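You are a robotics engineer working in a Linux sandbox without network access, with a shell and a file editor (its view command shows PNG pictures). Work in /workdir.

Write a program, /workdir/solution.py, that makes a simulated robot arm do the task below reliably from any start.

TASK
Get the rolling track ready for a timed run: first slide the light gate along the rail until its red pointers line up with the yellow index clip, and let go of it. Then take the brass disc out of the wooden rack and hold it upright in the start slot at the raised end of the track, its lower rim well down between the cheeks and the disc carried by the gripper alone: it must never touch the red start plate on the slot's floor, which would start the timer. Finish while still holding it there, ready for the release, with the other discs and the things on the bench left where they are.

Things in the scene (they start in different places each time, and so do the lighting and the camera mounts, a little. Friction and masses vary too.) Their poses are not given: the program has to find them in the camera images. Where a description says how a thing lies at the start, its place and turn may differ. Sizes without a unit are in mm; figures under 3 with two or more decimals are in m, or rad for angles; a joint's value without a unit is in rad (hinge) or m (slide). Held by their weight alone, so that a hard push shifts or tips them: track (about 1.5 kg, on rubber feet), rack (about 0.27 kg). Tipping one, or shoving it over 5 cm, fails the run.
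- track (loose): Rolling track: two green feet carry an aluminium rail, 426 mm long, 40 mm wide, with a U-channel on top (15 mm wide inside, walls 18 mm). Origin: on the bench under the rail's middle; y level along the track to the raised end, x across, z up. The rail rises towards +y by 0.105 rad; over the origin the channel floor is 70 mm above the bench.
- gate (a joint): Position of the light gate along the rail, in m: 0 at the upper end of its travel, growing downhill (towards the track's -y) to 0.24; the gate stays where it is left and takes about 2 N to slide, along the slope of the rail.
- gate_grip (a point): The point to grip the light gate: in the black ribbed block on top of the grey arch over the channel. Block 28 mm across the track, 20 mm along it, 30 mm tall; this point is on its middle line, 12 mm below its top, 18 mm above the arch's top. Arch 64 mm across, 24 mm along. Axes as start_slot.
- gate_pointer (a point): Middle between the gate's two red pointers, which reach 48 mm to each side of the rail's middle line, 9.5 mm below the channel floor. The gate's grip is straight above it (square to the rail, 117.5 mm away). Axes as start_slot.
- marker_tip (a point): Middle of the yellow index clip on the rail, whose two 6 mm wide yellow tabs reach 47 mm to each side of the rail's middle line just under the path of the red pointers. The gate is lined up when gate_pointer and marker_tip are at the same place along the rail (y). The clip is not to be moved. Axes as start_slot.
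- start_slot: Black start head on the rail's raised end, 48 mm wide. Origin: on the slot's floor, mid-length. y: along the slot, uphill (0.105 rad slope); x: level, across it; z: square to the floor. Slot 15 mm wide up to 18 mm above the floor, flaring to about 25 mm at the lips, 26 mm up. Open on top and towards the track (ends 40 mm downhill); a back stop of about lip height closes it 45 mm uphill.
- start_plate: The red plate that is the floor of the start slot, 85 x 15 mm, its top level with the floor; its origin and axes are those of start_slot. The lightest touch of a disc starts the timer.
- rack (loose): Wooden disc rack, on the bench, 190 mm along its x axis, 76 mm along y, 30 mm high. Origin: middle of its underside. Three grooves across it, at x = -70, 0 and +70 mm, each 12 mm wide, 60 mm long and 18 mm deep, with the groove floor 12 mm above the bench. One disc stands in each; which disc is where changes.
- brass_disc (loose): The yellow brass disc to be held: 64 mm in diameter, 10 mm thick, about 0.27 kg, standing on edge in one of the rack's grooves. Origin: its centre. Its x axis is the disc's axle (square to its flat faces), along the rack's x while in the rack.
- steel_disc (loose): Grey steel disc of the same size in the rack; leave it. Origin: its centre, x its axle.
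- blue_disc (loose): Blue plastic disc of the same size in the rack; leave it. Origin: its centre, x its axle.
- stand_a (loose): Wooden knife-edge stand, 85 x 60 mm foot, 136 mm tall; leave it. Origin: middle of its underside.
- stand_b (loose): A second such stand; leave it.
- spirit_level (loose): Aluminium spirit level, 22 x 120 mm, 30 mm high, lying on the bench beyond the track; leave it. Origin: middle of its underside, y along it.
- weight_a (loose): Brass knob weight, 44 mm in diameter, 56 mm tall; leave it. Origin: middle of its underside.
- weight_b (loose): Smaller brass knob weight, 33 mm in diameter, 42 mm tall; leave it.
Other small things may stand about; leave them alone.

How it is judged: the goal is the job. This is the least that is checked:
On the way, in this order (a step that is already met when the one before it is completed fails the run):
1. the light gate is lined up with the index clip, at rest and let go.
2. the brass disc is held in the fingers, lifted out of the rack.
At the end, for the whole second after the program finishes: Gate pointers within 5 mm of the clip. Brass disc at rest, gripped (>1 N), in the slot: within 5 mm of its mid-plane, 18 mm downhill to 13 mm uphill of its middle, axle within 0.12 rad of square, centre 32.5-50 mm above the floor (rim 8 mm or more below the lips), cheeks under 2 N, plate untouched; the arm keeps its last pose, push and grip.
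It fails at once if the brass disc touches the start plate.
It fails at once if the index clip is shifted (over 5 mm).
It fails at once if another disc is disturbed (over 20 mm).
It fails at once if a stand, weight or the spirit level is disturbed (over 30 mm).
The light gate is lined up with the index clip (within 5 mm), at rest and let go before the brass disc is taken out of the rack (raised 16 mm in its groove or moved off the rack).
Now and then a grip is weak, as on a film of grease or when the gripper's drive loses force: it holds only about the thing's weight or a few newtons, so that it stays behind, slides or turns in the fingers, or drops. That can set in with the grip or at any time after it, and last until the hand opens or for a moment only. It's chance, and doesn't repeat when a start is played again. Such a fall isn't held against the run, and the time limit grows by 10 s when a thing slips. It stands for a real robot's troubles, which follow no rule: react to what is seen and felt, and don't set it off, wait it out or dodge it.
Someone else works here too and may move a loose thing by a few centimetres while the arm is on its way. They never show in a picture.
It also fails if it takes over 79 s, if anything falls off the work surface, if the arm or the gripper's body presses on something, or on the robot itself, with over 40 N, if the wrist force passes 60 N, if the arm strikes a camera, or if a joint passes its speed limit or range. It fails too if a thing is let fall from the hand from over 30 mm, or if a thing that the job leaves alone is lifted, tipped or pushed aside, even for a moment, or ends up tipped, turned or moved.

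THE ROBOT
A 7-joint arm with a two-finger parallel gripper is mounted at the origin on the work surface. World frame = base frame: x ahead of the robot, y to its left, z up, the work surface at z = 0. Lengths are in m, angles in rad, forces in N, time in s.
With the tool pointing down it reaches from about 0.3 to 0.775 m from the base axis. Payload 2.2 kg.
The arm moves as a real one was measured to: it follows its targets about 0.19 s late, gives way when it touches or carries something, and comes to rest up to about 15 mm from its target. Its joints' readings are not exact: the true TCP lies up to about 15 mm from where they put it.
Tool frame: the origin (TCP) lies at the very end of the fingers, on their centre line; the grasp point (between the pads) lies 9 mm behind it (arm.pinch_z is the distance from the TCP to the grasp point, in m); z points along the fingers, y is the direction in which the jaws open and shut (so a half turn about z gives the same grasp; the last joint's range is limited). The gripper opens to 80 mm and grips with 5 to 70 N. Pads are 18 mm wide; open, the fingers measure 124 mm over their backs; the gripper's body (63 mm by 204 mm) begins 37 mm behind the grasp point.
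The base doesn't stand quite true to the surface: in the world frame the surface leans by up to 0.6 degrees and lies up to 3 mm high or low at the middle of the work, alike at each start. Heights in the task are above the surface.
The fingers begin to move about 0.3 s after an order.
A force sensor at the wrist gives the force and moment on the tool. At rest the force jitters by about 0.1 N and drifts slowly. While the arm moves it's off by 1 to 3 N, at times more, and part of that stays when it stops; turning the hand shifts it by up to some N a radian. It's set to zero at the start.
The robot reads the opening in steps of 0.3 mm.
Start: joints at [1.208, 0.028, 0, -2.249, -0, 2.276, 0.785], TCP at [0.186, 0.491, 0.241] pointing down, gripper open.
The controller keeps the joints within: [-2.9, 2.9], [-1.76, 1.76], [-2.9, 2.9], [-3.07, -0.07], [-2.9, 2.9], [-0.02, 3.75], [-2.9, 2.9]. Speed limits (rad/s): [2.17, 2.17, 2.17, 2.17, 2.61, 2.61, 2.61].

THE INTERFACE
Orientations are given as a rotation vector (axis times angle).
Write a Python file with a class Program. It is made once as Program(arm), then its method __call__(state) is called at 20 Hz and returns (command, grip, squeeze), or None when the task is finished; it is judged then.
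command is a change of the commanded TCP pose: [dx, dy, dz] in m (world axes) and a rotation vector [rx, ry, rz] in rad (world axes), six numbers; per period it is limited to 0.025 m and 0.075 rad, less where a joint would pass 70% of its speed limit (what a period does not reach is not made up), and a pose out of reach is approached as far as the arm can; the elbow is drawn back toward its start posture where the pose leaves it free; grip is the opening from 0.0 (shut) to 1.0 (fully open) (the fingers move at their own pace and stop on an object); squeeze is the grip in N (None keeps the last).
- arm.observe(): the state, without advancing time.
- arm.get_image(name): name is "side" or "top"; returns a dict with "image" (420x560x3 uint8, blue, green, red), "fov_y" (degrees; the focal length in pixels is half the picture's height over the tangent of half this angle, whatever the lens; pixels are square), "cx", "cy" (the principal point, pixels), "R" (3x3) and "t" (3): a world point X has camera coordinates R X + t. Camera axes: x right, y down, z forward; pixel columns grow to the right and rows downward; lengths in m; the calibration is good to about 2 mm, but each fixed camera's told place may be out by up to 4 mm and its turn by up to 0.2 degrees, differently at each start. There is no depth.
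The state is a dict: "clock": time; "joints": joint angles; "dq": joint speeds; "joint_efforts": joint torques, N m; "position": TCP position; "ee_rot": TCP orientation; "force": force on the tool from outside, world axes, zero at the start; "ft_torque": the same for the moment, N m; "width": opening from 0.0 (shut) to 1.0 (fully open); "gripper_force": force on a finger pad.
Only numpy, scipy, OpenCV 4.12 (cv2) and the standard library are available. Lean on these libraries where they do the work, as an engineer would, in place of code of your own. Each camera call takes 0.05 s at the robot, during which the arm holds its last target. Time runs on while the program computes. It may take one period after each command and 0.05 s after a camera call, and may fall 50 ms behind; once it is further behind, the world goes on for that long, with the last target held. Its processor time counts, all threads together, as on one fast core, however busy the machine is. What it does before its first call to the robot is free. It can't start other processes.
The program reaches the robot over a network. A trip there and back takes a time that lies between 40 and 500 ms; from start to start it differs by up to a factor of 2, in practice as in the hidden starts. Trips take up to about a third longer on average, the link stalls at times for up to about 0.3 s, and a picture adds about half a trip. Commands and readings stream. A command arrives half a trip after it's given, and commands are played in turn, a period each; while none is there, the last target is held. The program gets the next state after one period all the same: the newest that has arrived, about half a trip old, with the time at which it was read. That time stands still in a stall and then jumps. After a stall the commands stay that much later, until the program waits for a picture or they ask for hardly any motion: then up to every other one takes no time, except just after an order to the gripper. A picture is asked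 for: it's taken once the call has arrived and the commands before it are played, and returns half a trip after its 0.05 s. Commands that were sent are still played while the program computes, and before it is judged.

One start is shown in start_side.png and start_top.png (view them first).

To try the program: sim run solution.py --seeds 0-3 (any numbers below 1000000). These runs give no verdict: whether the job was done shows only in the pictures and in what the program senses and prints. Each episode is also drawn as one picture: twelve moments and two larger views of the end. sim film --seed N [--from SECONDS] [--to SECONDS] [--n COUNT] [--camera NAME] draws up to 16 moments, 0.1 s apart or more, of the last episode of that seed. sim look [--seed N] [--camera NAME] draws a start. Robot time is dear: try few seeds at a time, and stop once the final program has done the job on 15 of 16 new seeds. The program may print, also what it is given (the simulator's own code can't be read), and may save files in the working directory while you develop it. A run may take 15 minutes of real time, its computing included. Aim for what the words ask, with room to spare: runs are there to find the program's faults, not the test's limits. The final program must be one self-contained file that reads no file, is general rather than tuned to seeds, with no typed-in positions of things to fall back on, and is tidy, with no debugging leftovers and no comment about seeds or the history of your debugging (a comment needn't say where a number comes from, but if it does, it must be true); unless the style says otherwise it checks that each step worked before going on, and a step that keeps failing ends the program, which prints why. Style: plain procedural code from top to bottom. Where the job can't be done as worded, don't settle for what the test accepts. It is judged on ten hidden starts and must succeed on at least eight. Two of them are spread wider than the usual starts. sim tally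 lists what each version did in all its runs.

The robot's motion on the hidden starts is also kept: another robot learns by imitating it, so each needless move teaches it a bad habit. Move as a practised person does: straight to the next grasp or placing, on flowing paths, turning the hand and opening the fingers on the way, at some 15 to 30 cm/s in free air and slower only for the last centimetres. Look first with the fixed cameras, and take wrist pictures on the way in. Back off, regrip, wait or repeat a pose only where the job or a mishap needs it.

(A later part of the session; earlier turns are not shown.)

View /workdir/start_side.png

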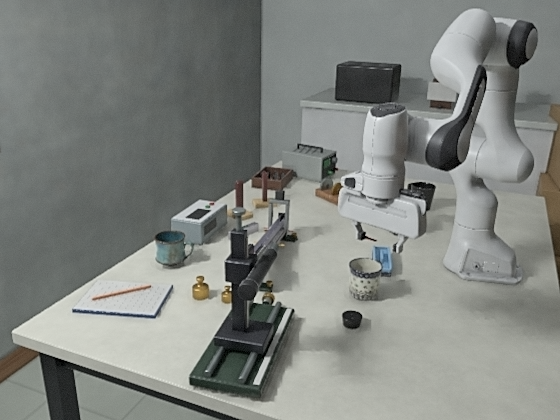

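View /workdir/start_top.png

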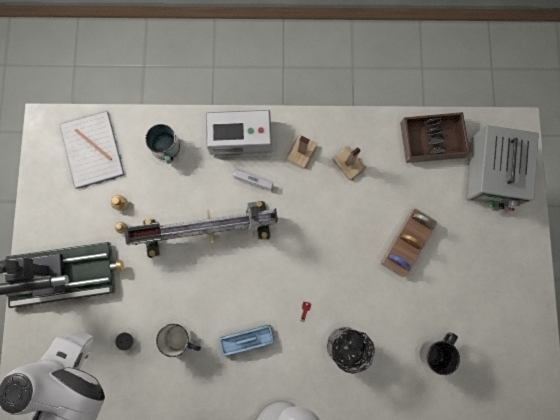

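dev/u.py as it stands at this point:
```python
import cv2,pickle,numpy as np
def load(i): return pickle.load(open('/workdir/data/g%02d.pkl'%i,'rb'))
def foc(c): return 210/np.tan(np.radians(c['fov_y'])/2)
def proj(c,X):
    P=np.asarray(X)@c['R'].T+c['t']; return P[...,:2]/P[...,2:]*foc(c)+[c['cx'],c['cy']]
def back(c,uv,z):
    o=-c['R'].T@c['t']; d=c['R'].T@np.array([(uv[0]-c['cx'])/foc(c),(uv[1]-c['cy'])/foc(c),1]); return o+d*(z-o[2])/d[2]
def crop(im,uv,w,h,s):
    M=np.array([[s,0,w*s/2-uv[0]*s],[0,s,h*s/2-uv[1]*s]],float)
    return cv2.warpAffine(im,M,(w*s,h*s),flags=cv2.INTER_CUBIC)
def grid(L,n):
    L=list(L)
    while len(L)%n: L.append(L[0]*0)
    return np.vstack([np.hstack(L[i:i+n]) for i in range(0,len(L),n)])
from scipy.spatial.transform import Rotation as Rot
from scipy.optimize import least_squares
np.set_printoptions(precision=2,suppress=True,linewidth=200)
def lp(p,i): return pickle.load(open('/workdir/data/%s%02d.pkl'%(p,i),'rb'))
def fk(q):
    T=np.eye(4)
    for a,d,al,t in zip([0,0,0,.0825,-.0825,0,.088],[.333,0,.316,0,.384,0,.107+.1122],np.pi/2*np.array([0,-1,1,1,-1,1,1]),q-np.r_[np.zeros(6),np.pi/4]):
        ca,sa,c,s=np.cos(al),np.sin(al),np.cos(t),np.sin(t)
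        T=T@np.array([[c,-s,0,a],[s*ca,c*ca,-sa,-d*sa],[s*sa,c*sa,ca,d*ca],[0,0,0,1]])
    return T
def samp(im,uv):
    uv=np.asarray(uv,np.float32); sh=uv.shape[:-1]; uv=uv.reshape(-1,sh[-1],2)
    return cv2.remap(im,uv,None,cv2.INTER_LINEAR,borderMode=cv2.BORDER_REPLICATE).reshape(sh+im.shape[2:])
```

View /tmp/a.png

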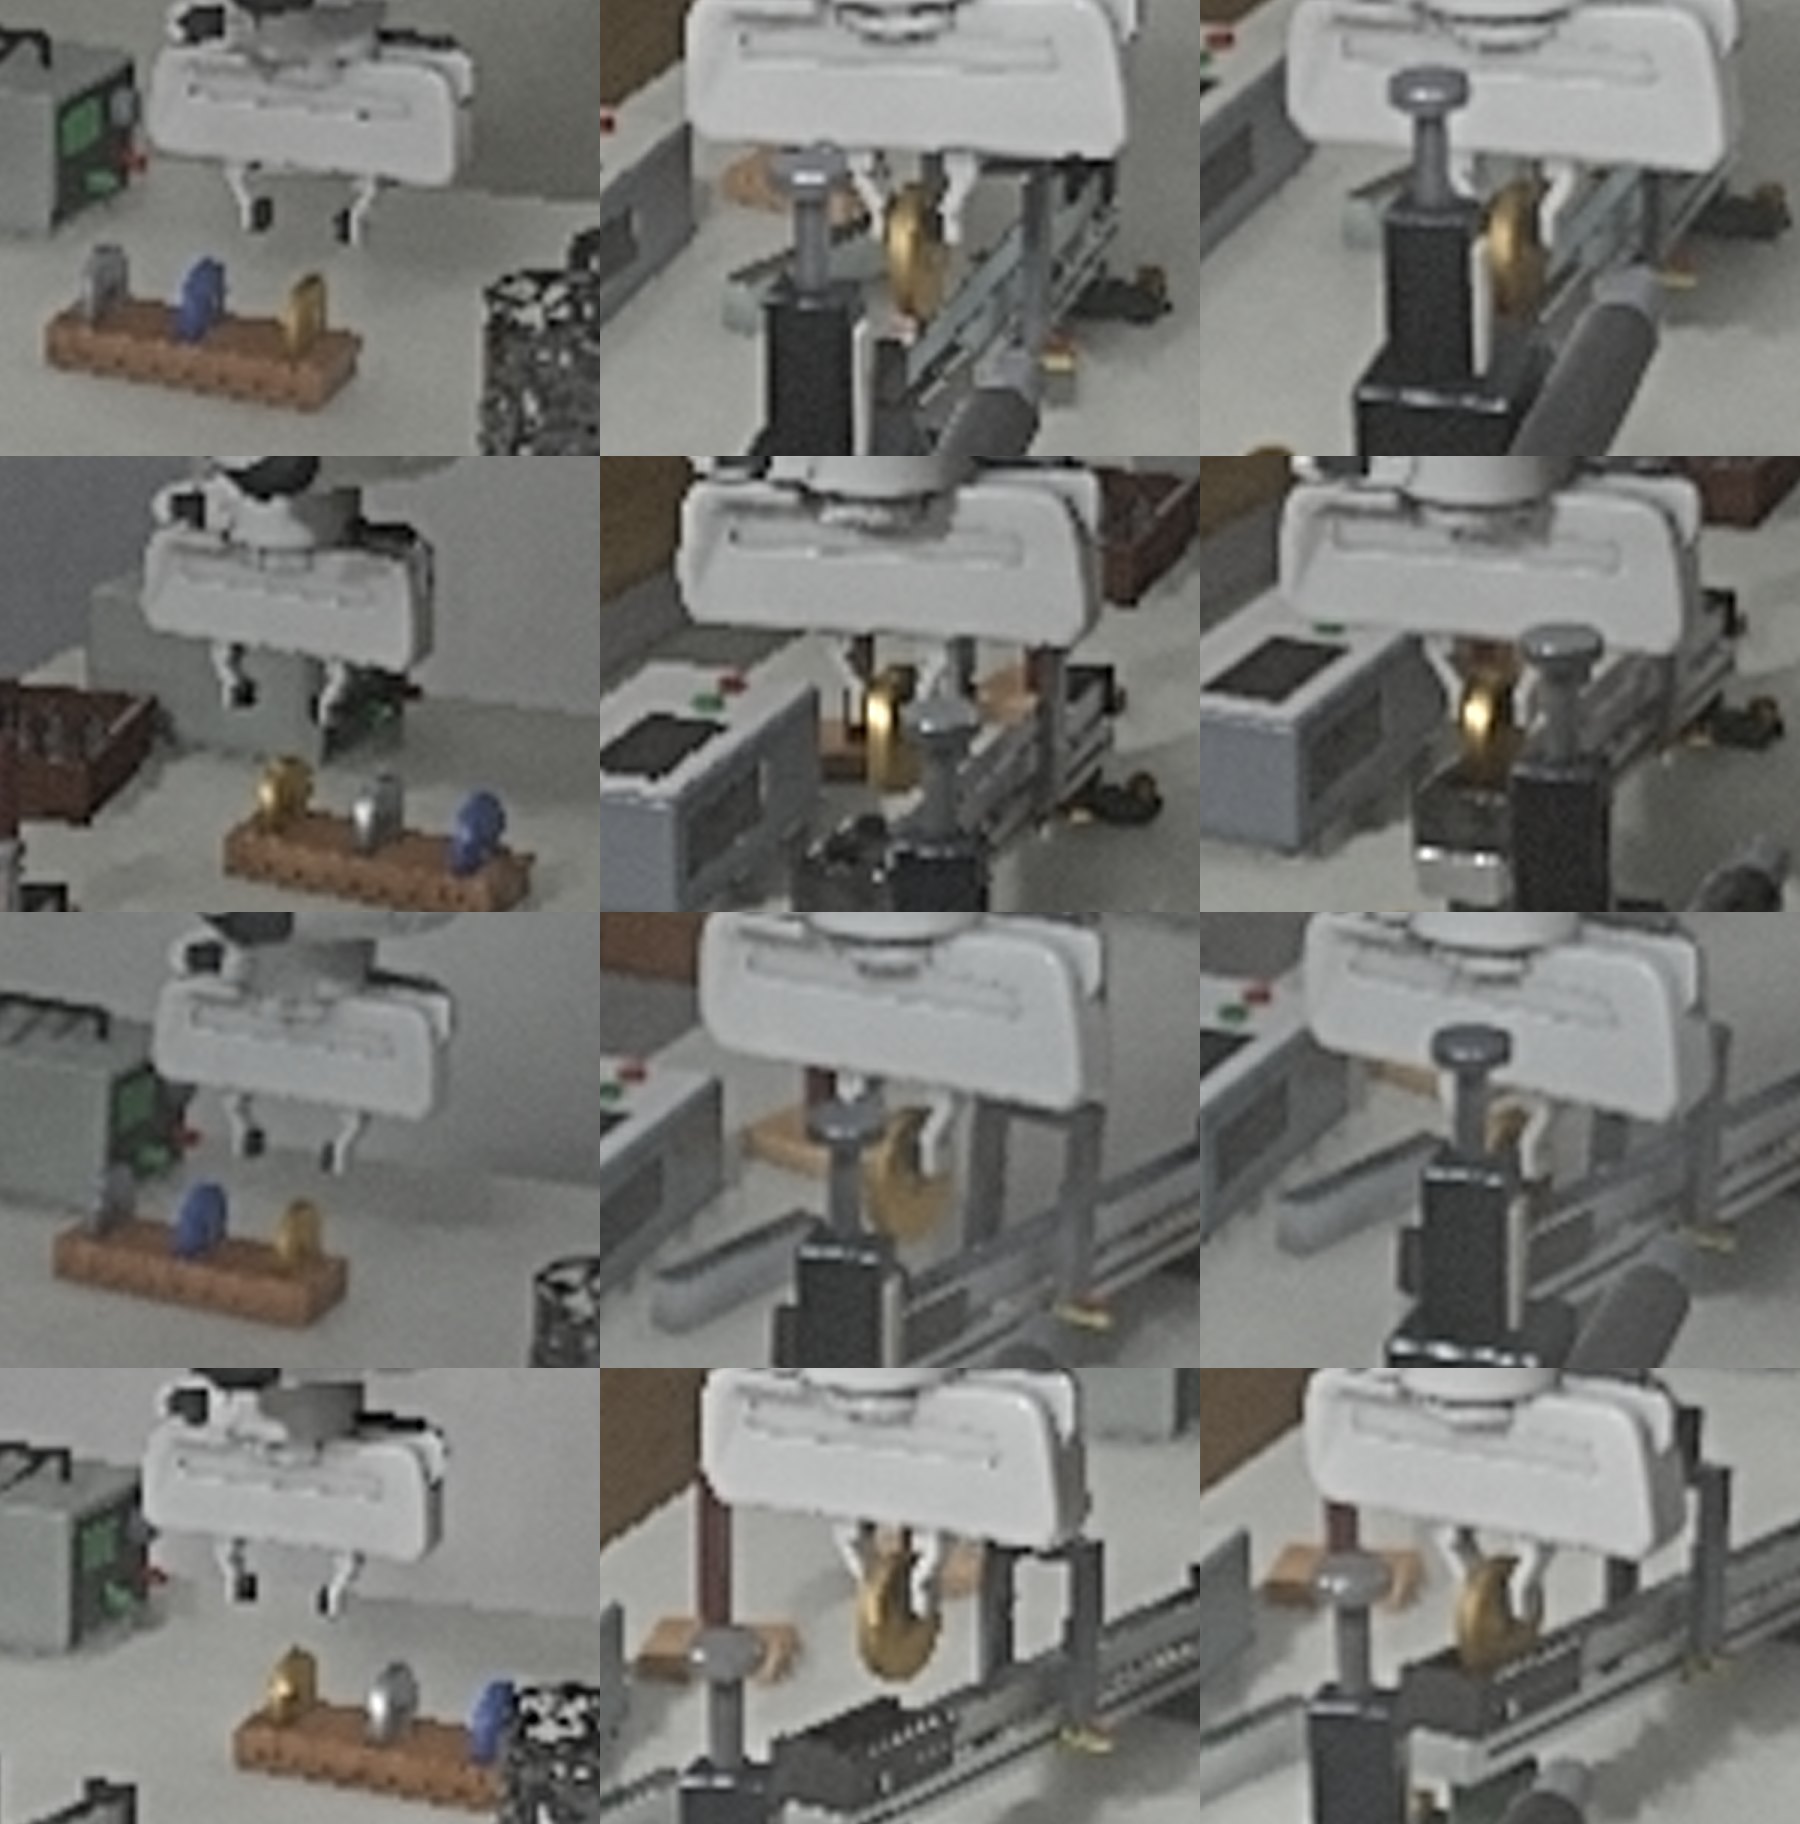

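```bash
cd /workdir; cat > dev/t5.py <<'E'
from u import *
import sys; sys.path.insert(0,'/workdir/dev')
from part_vis import *
np.set_printoptions(precision=1)
for pre,i in [('c',k) for k in range(8)]+[('r',k) for k in range(8,12)]:
    D=lp(pre,i); print(pre,i); tr=None
    for n,c,st,k in D['pics']:
        if n!='top': continue
        v=make_view(c,st['joints'])
        if tr is None: tr=find_track(v)[0]; X=turn(tr[2])[:,0]
        s=find_cap(v); print('  ',st['position']*1e3,'cap',s if s is None else s[:2]*1e3,'tiltX %.0f'%(v.tool[:3,2]@X*1e3),'dq %.3f'%abs(st['dq']).max(),'q',st['joints'][[2,4]]*100)
    if pre=='r':
        c0=on_rail(tr,[0,.16,.02])
        for st,aim,h,trim,g in D['log'][-150::6]:
            T=arm_frames(st['joints'])[7]; print('      ',np.array([(h[:3]-c0)@X*1e3,T[:3,2]@X*1e3,(h[3]-tr[2])*1e3,st['force']@X]),end='')
        print()
E
python3 dev/t5.py
```

```text
c 0
   [187.1 490.9 242. ] cap [2.8 6.4] tiltX 0 dq 0.003 q [-0.1 -0. ]
   [483.6  74.9 226. ] cap [3.5 1.9] tiltX -0 dq 0.086 q [-26.   -3.4]
   [ 497.3 -190.7  124.7] cap [2.5 1.1] tiltX -0 dq 0.037 q [-11.6   6.2]
   [534.3 337.6 162.2] cap [3.8 2.2] tiltX 10 dq 0.046 q [12.3 -8.5]
   [521.7 338.8 110. ] cap [2.8 3. ] tiltX 8 dq 0.011 q [-0.1 -1.8]
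c 1
   [187.1 490.9 242. ] cap [-4.   6.7] tiltX 1 dq 0.003 q [-0.1 -0. ]
   [500.   94.2 223.5] cap [-3.1  6.8] tiltX -1 dq 0.079 q [-25.1  -1.5]
   [ 510.7 -305.9  124.7] cap [-3.1  8. ] tiltX 6 dq 0.035 q [-11.6   8.9]
   [450.2 373.7 160.1] cap [-3.   6.6] tiltX 4 dq 0.068 q [ 18.4 -10.1]
   [439.  374.5 111.4] cap [-4.2  6.5] tiltX 8 dq 0.019 q [-0.1 -1.9]
c 2
   [187.1 490.9 242. ] cap [3.3 2.6] tiltX 0 dq 0.002 q [-0.1 -0. ]
   [625.6 -19.7 221. ] cap [5.1 1.1] tiltX 18 dq 0.066 q [-21.    9.8]
   [ 411.  -260.9  123.9] cap [4.  0.2] tiltX -6 dq 0.035 q [-11.2   3.2]
   [667.8 273.  162.1] cap [5.4 2.1] tiltX 7 dq 0.037 q [ 9.7 -8.6]
   [656.1 272.7 111. ] cap [4.1 2. ] tiltX 15 dq 0.024 q [-0.  -1.6]
c 3
   [187.1 490.9 242. ] cap [-0.1  0.2] tiltX 1 dq 0.002 q [-0.1  0. ]
   [ 565.8 -133.   216.9] cap [ 1.  -1.6] tiltX 19 dq 0.093 q [-29.    9.4]
   [ 399.5 -307.8  123.2] cap [ 0.2 -2.7] tiltX -6 dq 0.035 q [-11.2   4.6]
   [552.  196.6 160.2] cap [ 0.5 -0.8] tiltX 1 dq 0.059 q [16.5 -8.9]
   [541.4 194.9 111.9] cap [-1.  -0.9] tiltX 7 dq 0.023 q [ 0.4 -1.8]
c 4
   [187.1 490.9 242. ] cap [-0.6  0.8] tiltX 0 dq 0.004 q [-0.1 -0. ]
   [511.5 -66.5 218.6] cap [-3.5  0.1] tiltX 7 dq 0.104 q [-31.    0.4]
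   [566.6 234.7 156.1] cap [-3.  -0.8] tiltX -1 dq 0.030 q [ 8.6 -5.6]
   [559.8 236.6  94.9] cap [-3.7  0.5] tiltX 4 dq 0.019 q [ 0.7 -1.9]
c 5
   [187.1 490.9 242. ] cap [0.5 1.4] tiltX 0 dq 0.002 q [-0.1 -0. ]
   [544.8 121.9 220.5] cap [-1.   1.2] tiltX 15 dq 0.066 q [-20.9   4.5]
   [570.7 396.  154.9] cap [-0.   0.9] tiltX -1 dq 0.028 q [ 5.1 -3.9]
   [563.  397.6  93.7] cap [-0.7  1.1] tiltX 8 dq 0.011 q [ 0.4 -1.8]
c 6
   [187.1 490.9 242. ] cap [-5.   1.6] tiltX 1 dq 0.003 q [-0.1 -0. ]
   [593.6  60.6 221. ] cap [-1.8  0.7] tiltX 19 dq 0.067 q [-20.8   8. ]
   [606.8 324.7 155.4] cap [-2.5  0.2] tiltX -2 dq 0.029 q [ 5.  -3.5]
   [600.4 325.7  94.3] cap [-2.9  0.1] tiltX 6 dq 0.016 q [ 0.7 -1.8]
c 7
   [187.1 490.9 242. ] cap [-3.2 -1.2] tiltX 0 dq 0.002 q [-0.1 -0. ]
   [519.6 143.1 221.1] cap [-2.8 -0.4] tiltX 7 dq 0.068 q [-21.2   2.2]
   [552.1 412.4 154.2] cap [-3.7 -1.1] tiltX 0 dq 0.024 q [ 5.1 -3.8]
   [544.5 413.9  93.6] cap [-3.5 -0.5] tiltX 8 dq 0.016 q [ 0.3 -1.8]
r 8
   [187.1 490.9 242. ] cap [-0.7  2.6] tiltX 1 dq 0.002 q [-0.1 -0. ]
   [566.   83.3 212.3] cap [ 0.3 -0.7] tiltX 21 dq 0.021 q [-32.2   7.1]
   [554.3 196.7 173. ] cap [ 0.7 -1.1] tiltX 11 dq 0.004 q [-1.   1.9]
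   [ 417.9 -335.5  113.8] cap [-0.9 -1.3] tiltX -13 dq 0.020 q [-23.8  11.5]
   [533.4 337.3 171. ] cap [ 1.4 -0.1] tiltX -19 dq 0.017 q [ 24.5 -12.9]
   [539.3 347.3 136.2] cap [ 0.9 -0.7] tiltX -0 dq 0.005 q [ 1.4 -2.7]
       [ 0.5 -7.9 -4.5  0.5]       [ 0.5 -7.7 -7.8  0.6]       [  0.5  -7.7 -10.5   0.4]       [  0.5  -7.4 -12.1   0.7]       [  0.6  -7.4 -13.7   0.6]       [ 0.6 -7.5 -9.7  0.5]       [ 1.4 -6.3 -7.4  0.5]       [ 3.5 -3.  -5.   0.4]       [ 4.5 -2.7 -2.4 -1. ]       [ 4.7 -4.   0.1 -2. ]       [ 4.8 -4.3  0.9 -2.2]       [ 4.7 -4.2  1.  -1.5]       [ 4.2 -3.9  2.2  0.4]       [ 4.1 -3.8  1.7  0.5]       [ 4.3 -3.9 -0.   0.1]       [ 4.3 -3.9 -0.7 -0. ]       [ 3.5 -5.4 -0.8  0.5]       [ 1.9 -8.5 -0.4  0.8]       [  0.4 -10.7   0.2   0.4]       [-0.1 -6.6  0.2  2.2]       [-0.3 -2.6 -0.   2.6]       [-0.3 -1.7  0.   2.5]       [-0.2 -1.8 -1.1  1.5]       [ 0.5 -2.  -2.1  0.4]       [ 1.6 -0.6 -1.8  0.3]
r 9
   [187.1 490.9 242. ] cap [5.8 3.4] tiltX 1 dq 0.003 q [-0.1  0. ]
   [679.1 -25.  208.6] cap [4.9 1.8] tiltX 19 dq 0.017 q [-25.7  14.5]
   [665.3  69.9 167.9] cap [5.2 1.9] tiltX -7 dq 0.005 q [-1.4  2.1]
   [ 619.9 -361.   117.3] cap [5.1 1.9] tiltX -12 dq 0.010 q [-9.5  7.2]
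   [637.3 274.1 173. ] cap [6.  2.4] tiltX -19 dq 0.011 q [12.9 -8. ]
   [644.5 284.7 134.8] cap [5.3 2. ] tiltX -11 dq 0.002 q [ 1.9 -2.8]
       [ -1.6 -21.   18.   -0.2]       [ -5.  -18.5  19.3  -0.1]       [ -4.6 -16.1  20.5  -0. ]       [ -3.9 -13.1  20.4  -0.3]       [ -1.3 -13.5  14.8  -0.3]       [  0.1 -13.6   9.6   0.2]       [  0.7 -14.1   5.9  -0.1]       [  1.4 -13.9   3.6  -0.3]       [  2.  -11.9   1.9   0. ]       [  1.9 -11.8  -1.    0.1]       [  1.9 -11.8  -1.7  -0.2]       [ 3.1 -9.5 -3.8  0.1]       [ 4.3 -8.2 -5.4 -2.3]       [ 4.5 -8.5 -6.4 -3.6]       [ 4.5 -8.4 -7.  -3.7]       [ 4.4 -8.3 -6.9 -3.6]       [ 4.2 -7.9 -5.9 -2.3]       [ 4.2 -7.9 -6.4 -2.5]       [ 4.2 -7.9 -6.9 -2.5]       [ 4.1 -8.  -7.1 -1.8]       [ 3.9 -8.6 -7.  -0.8]       [  3.1 -10.6  -6.4  -0.2]       [  2.8 -11.2  -4.4  -0.1]       [  3.  -11.1  -2.7  -0. ]       [  3.4 -11.   -1.7  -0.1]
r 10
   [187.1 490.9 242. ] cap [0.8 1.4] tiltX 0 dq 0.002 q [-0.1 -0. ]
   [519.8  11.  208.2] cap [-0.1 -0.4] tiltX 6 dq 0.018 q [-40.8   2.4]
   [548.8 179.5 173.5] cap [ 0.2 -1. ] tiltX 12 dq 0.003 q [0.4 1.2]
   [ 480.1 -428.8  114.9] cap [-0.9 -0.1] tiltX -11 dq 0.006 q [-17.   12.3]
   [564.4 312.  170.9] cap [ 1.2 -0.7] tiltX -18 dq 0.009 q [ 20.9 -11.6]
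   [571.4 322.4 136.1] cap [ 0.9 -0.3] tiltX 3 dq 0.005 q [ 1.2 -2.7]
       [ 1.6 -7.9  3.   0.1]       [ 1.8 -6.6  0.8 -0.1]       [ 1.5 -5.5 -1.2  0.1]       [ 1.5 -5.3 -3.7  0.2]       [ 1.4 -4.6 -7.9  0.2]       [ 1.5 -4.6 -9.4  0.2]       [  3.2  -3.3 -12.6   0.1]       [  5.4  -1.8 -14.8  -1.1]       [  5.6  -2.8 -10.3  -2.2]       [ 5.8 -3.7 -5.5 -3.2]       [ 5.8 -3.8 -2.9 -2.9]       [ 5.5 -3.2 -1.5 -1.2]       [ 4.7 -2.3  0.7 -0.2]       [ 4.3 -2.1  0.8  0.1]       [ 5.  -2.  -1.7  0.1]       [ 5.  -2.  -2.5 -0.2]       [ 4.1 -3.1 -1.9 -0. ]       [ 2.4 -5.8 -1.1  0.1]       [ 1.1 -5.  -0.6  0.6]       [ 0.9 -1.1 -0.8  1.9]       [ 0.6  2.1 -0.7  2.1]       [ 0.6  3.2 -0.3  2.2]       [0.7 3.1 0.1 1.4]       [ 1.1  2.3  0.  -0.3]       [ 2.7  2.6  0.  -0.5]
r 11
   [187.1 490.9 242. ] cap [-6.1  1.4] tiltX 0 dq 0.003 q [-0.1  0. ]
   [505.3 -74.3 210.9] cap [-3.9 -0.1] tiltX 4 dq 0.053 q [-47.4   1.1]
   [537.6  52.2 173.3] cap [-4.4 -0.1] tiltX 9 dq 0.003 q [-1.1  1.9]
   [ 456.8 -417.5  114.6] cap [-3.  -0.8] tiltX -12 dq 0.021 q [-16.3  10.5]
   [560.5 202.2 170.8] cap [-4.3  0.4] tiltX -23 dq 0.020 q [22.5 -9. ]
   [569.  208.8 137.6] cap [-4.7  0.3] tiltX -3 dq 0.005 q [ 1.3 -2.7]
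       [ 2.4 -8.7 -2.  -0.1]       [ 2.2 -8.8 -4.8  0. ]       [ 2.2 -8.8 -7.1 -0.1]       [ 2.1 -8.6 -9.   0.1]       [  2.1  -8.4 -10.5  -0. ]       [  2.2  -8.1 -11.6   0. ]       [  2.2  -7.8 -11.1   0.1]       [ 3.7 -5.9 -8.3  0.2]       [ 4.5 -5.4 -4.6 -0.9]       [ 4.7 -5.7 -1.8 -1.8]       [ 4.8 -6.  -0.3 -2.3]       [ 4.8 -6.   0.1 -2.4]       [ 4.6 -5.6  0.8 -1.5]       [ 4.2 -5.1  2.1 -0.1]       [ 4.4 -5.1  1.  -0.4]       [ 4.4 -5.   0.3 -0. ]       [ 4.3 -4.5  0.2 -0.2]       [ 3.9 -3.8  0.9 -0.1]       [ 1.6 -6.1  1.4 -0.1]       [-0.2 -7.1  1.5  1. ]       [-0.5 -4.2  1.5  1.9]       [-0.5 -3.3  1.7  2.1]       [-0.3 -3.4  0.5  1. ]       [ 0.6 -3.3 -3.2 -0.1]       [ 1.3 -3.  -4.9  0.3]
```

```bash
cd /workdir; cat > dev/t6.py <<'E'
from u import *
import sys,copy; sys.path.insert(0,'/workdir/dev')
from part_vis import *
np.set_printoptions(precision=1); L=[]
def reg(v,parts,w):
    sh,s=match(v,parts,7,w); mid=parts[0][1].mean(0); k=(mid@v.R[2]+v.t[2])/v.focal
    o,s2=refine(v,lambda o:[(m,x+o@v.R[:2]) for m,x in parts],sh*k,[1.5*MM]*2)
    return o/k,round(float(s),2),round(float(s2),2)
for pre,i in [('c',k) for k in range(8)]+[('r',k) for k in range(8,12)]:
    D=lp(pre,i); T=[make_view(c,st['joints']) for n,c,st,k in D['pics'] if n=='top']; S=[make_view(c,st['joints']) for n,c,st,k in D['pics'] if n=='side']
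    tr=find_track(T[0])[0]; rack,discs,_,_=find_rack(T[0]); print(pre,i)
    for k,v in enumerate(S[:3]):
        t=tr.copy()
        if pre=='r' and k>0: t[3]=t[4]
        a=reg(v,track_model(t),(1,1,1))
        for m,x in track_model(t): cv2.fillConvexPoly(v.clear,cv2.convexHull(np.int32(project(v,x)+a[0]+.5)),0)
        print('   track',*a,'rack',*reg(v,rack_model(rack,discs),COLOURFUL))
    if pre=='r':
        c,st=[(c,st) for n,c,st,k in D['pics'] if n=='side'][2]; im=crop(c['image'],proj(c,st['position']),50,60,8); B,G,R=np.float32(im).transpose(2,0,1)
        L+=[im]+[cv2.merge([np.uint8(np.clip(f,0,255))]*3) for f in ((G-B)*4,(G-B-.6*abs(R-G))/(G+20)*600,(G-B)/(G+20)*400)]
cv2.imwrite('/tmp/a.png',grid(L,4))
E
python3 dev/t6.py
```

View /tmp/a.png

```text
c 0
   track [1.8 1.9] 0.38 0.44 rack [0.9 0.9] 0.29 0.56
   track [1.8 1.9] 0.37 0.43 rack [1.5 0.9] 0.6 0.65
   track [1.8 1.9] 0.38 0.43 rack [1.5 1. ] 0.6 0.67
c 1
   track [ 0.8 -0.7] 0.45 0.53 rack [ 0.6 -0.6] 0.39 0.58
   track [ 0.7 -0.7] 0.44 0.53 rack [ 0.5 -0.6] 0.43 0.57
   track [ 0.8 -0.7] 0.44 0.53 rack [ 0.5 -0.6] 0.41 0.55
c 2
   track [-1.  1.] 0.36 0.4 rack [-0.4  0.5] 0.09 0.0
   track [-1.  1.] 0.36 0.4 rack [-1.   0.2] 0.64 0.68
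   track [-1.  1.] 0.36 0.4 rack [-1.   0.3] 0.64 0.68
c 3
   track [ 0.3 -1. ] 0.51 0.58 rack [ 1. -1.] 0.04 0.0
   track [ 0.3 -1. ] 0.5 0.58 rack [ 0.7 -1.5] 0.59 0.66
   track [ 0.3 -1. ] 0.5 0.58 rack [ 0.7 -1.3] 0.57 0.64
c 4
   track [-2.2  1.8] 0.4 0.46 rack [-1.4  1.5] 0.39 0.65
   track [-2.1  1.8] 0.4 0.47 rack [-1.8  1.1] 0.52 0.62
   track [-2.3  1.9] 0.39 0.45 rack [-1.8  1.1] 0.43 0.56
c 5
   track [-0.1  0.4] 0.36 0.4 rack [-0.7  0.1] 0.53 0.7
   track [-0.   0.8] 0.36 0.39 rack [-0.7  0.2] 0.58 0.66
   track [-0.3  0.5] 0.35 0.4 rack [-0.7  0.1] 0.58 0.66
c 6
   track [-0.9 -0.4] 0.34 0.4 rack [ 0.7 -0.8] 0.57 0.66
   track [-0.8 -0.4] 0.35 0.42 rack [ 0.5 -0.7] 0.64 0.72
   track [-0.9 -0.4] 0.34 0.41 rack [ 0.5 -0.8] 0.64 0.72
c 7
   track [-2.   0.2] 0.41 0.45 rack [-1.  -0.2] 0.36 0.57
   track [-2.   0.2] 0.41 0.45 rack [-1.6 -0.3] 0.45 0.55
   track [-2.1  0.2] 0.39 0.43 rack [-1.6 -0.2] 0.48 0.56
r 8
   track [ 1.  -0.8] 0.3 0.36 rack [ 0.5 -1.1] 0.52 0.65
   track [ 1.3 -0.7] 0.31 0.39 rack [ 0.6 -1. ] 0.52 0.64
   track [ 1.7 -0.8] 0.19 0.27 rack [ 0.1 -1.1] 0.36 0.53
r 9
   track [0.2 4. ] 0.35 0.42 rack [-0.7  2.7] 0.47 0.61
   track [-0.  4.] 0.35 0.41 rack [-0.8  2.6] 0.51 0.56
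   track [-0.3  3.8] 0.37 0.45 rack [-2.   2.3] 0.43 0.51
r 10
   track [-0.6  2. ] 0.31 0.35 rack [-0.3  1.4] 0.43 0.67
   track [-0.7  2.1] 0.33 0.39 rack [-0.6  1.4] 0.53 0.66
   track [-0.8  1.9] 0.27 0.31 rack [-1.2  1.2] 0.43 0.58
r 11
   track [-3.1 -0.4] 0.45 0.5 rack [-2.7 -0.8] 0.49 0.54
   track [-3.1 -0.4] 0.47 0.51 rack [-2.8 -0.8] 0.51 0.52
   track [-3.1 -0.3] 0.43 0.49 rack [-3.1 -0.9] 0.37 0.45
```

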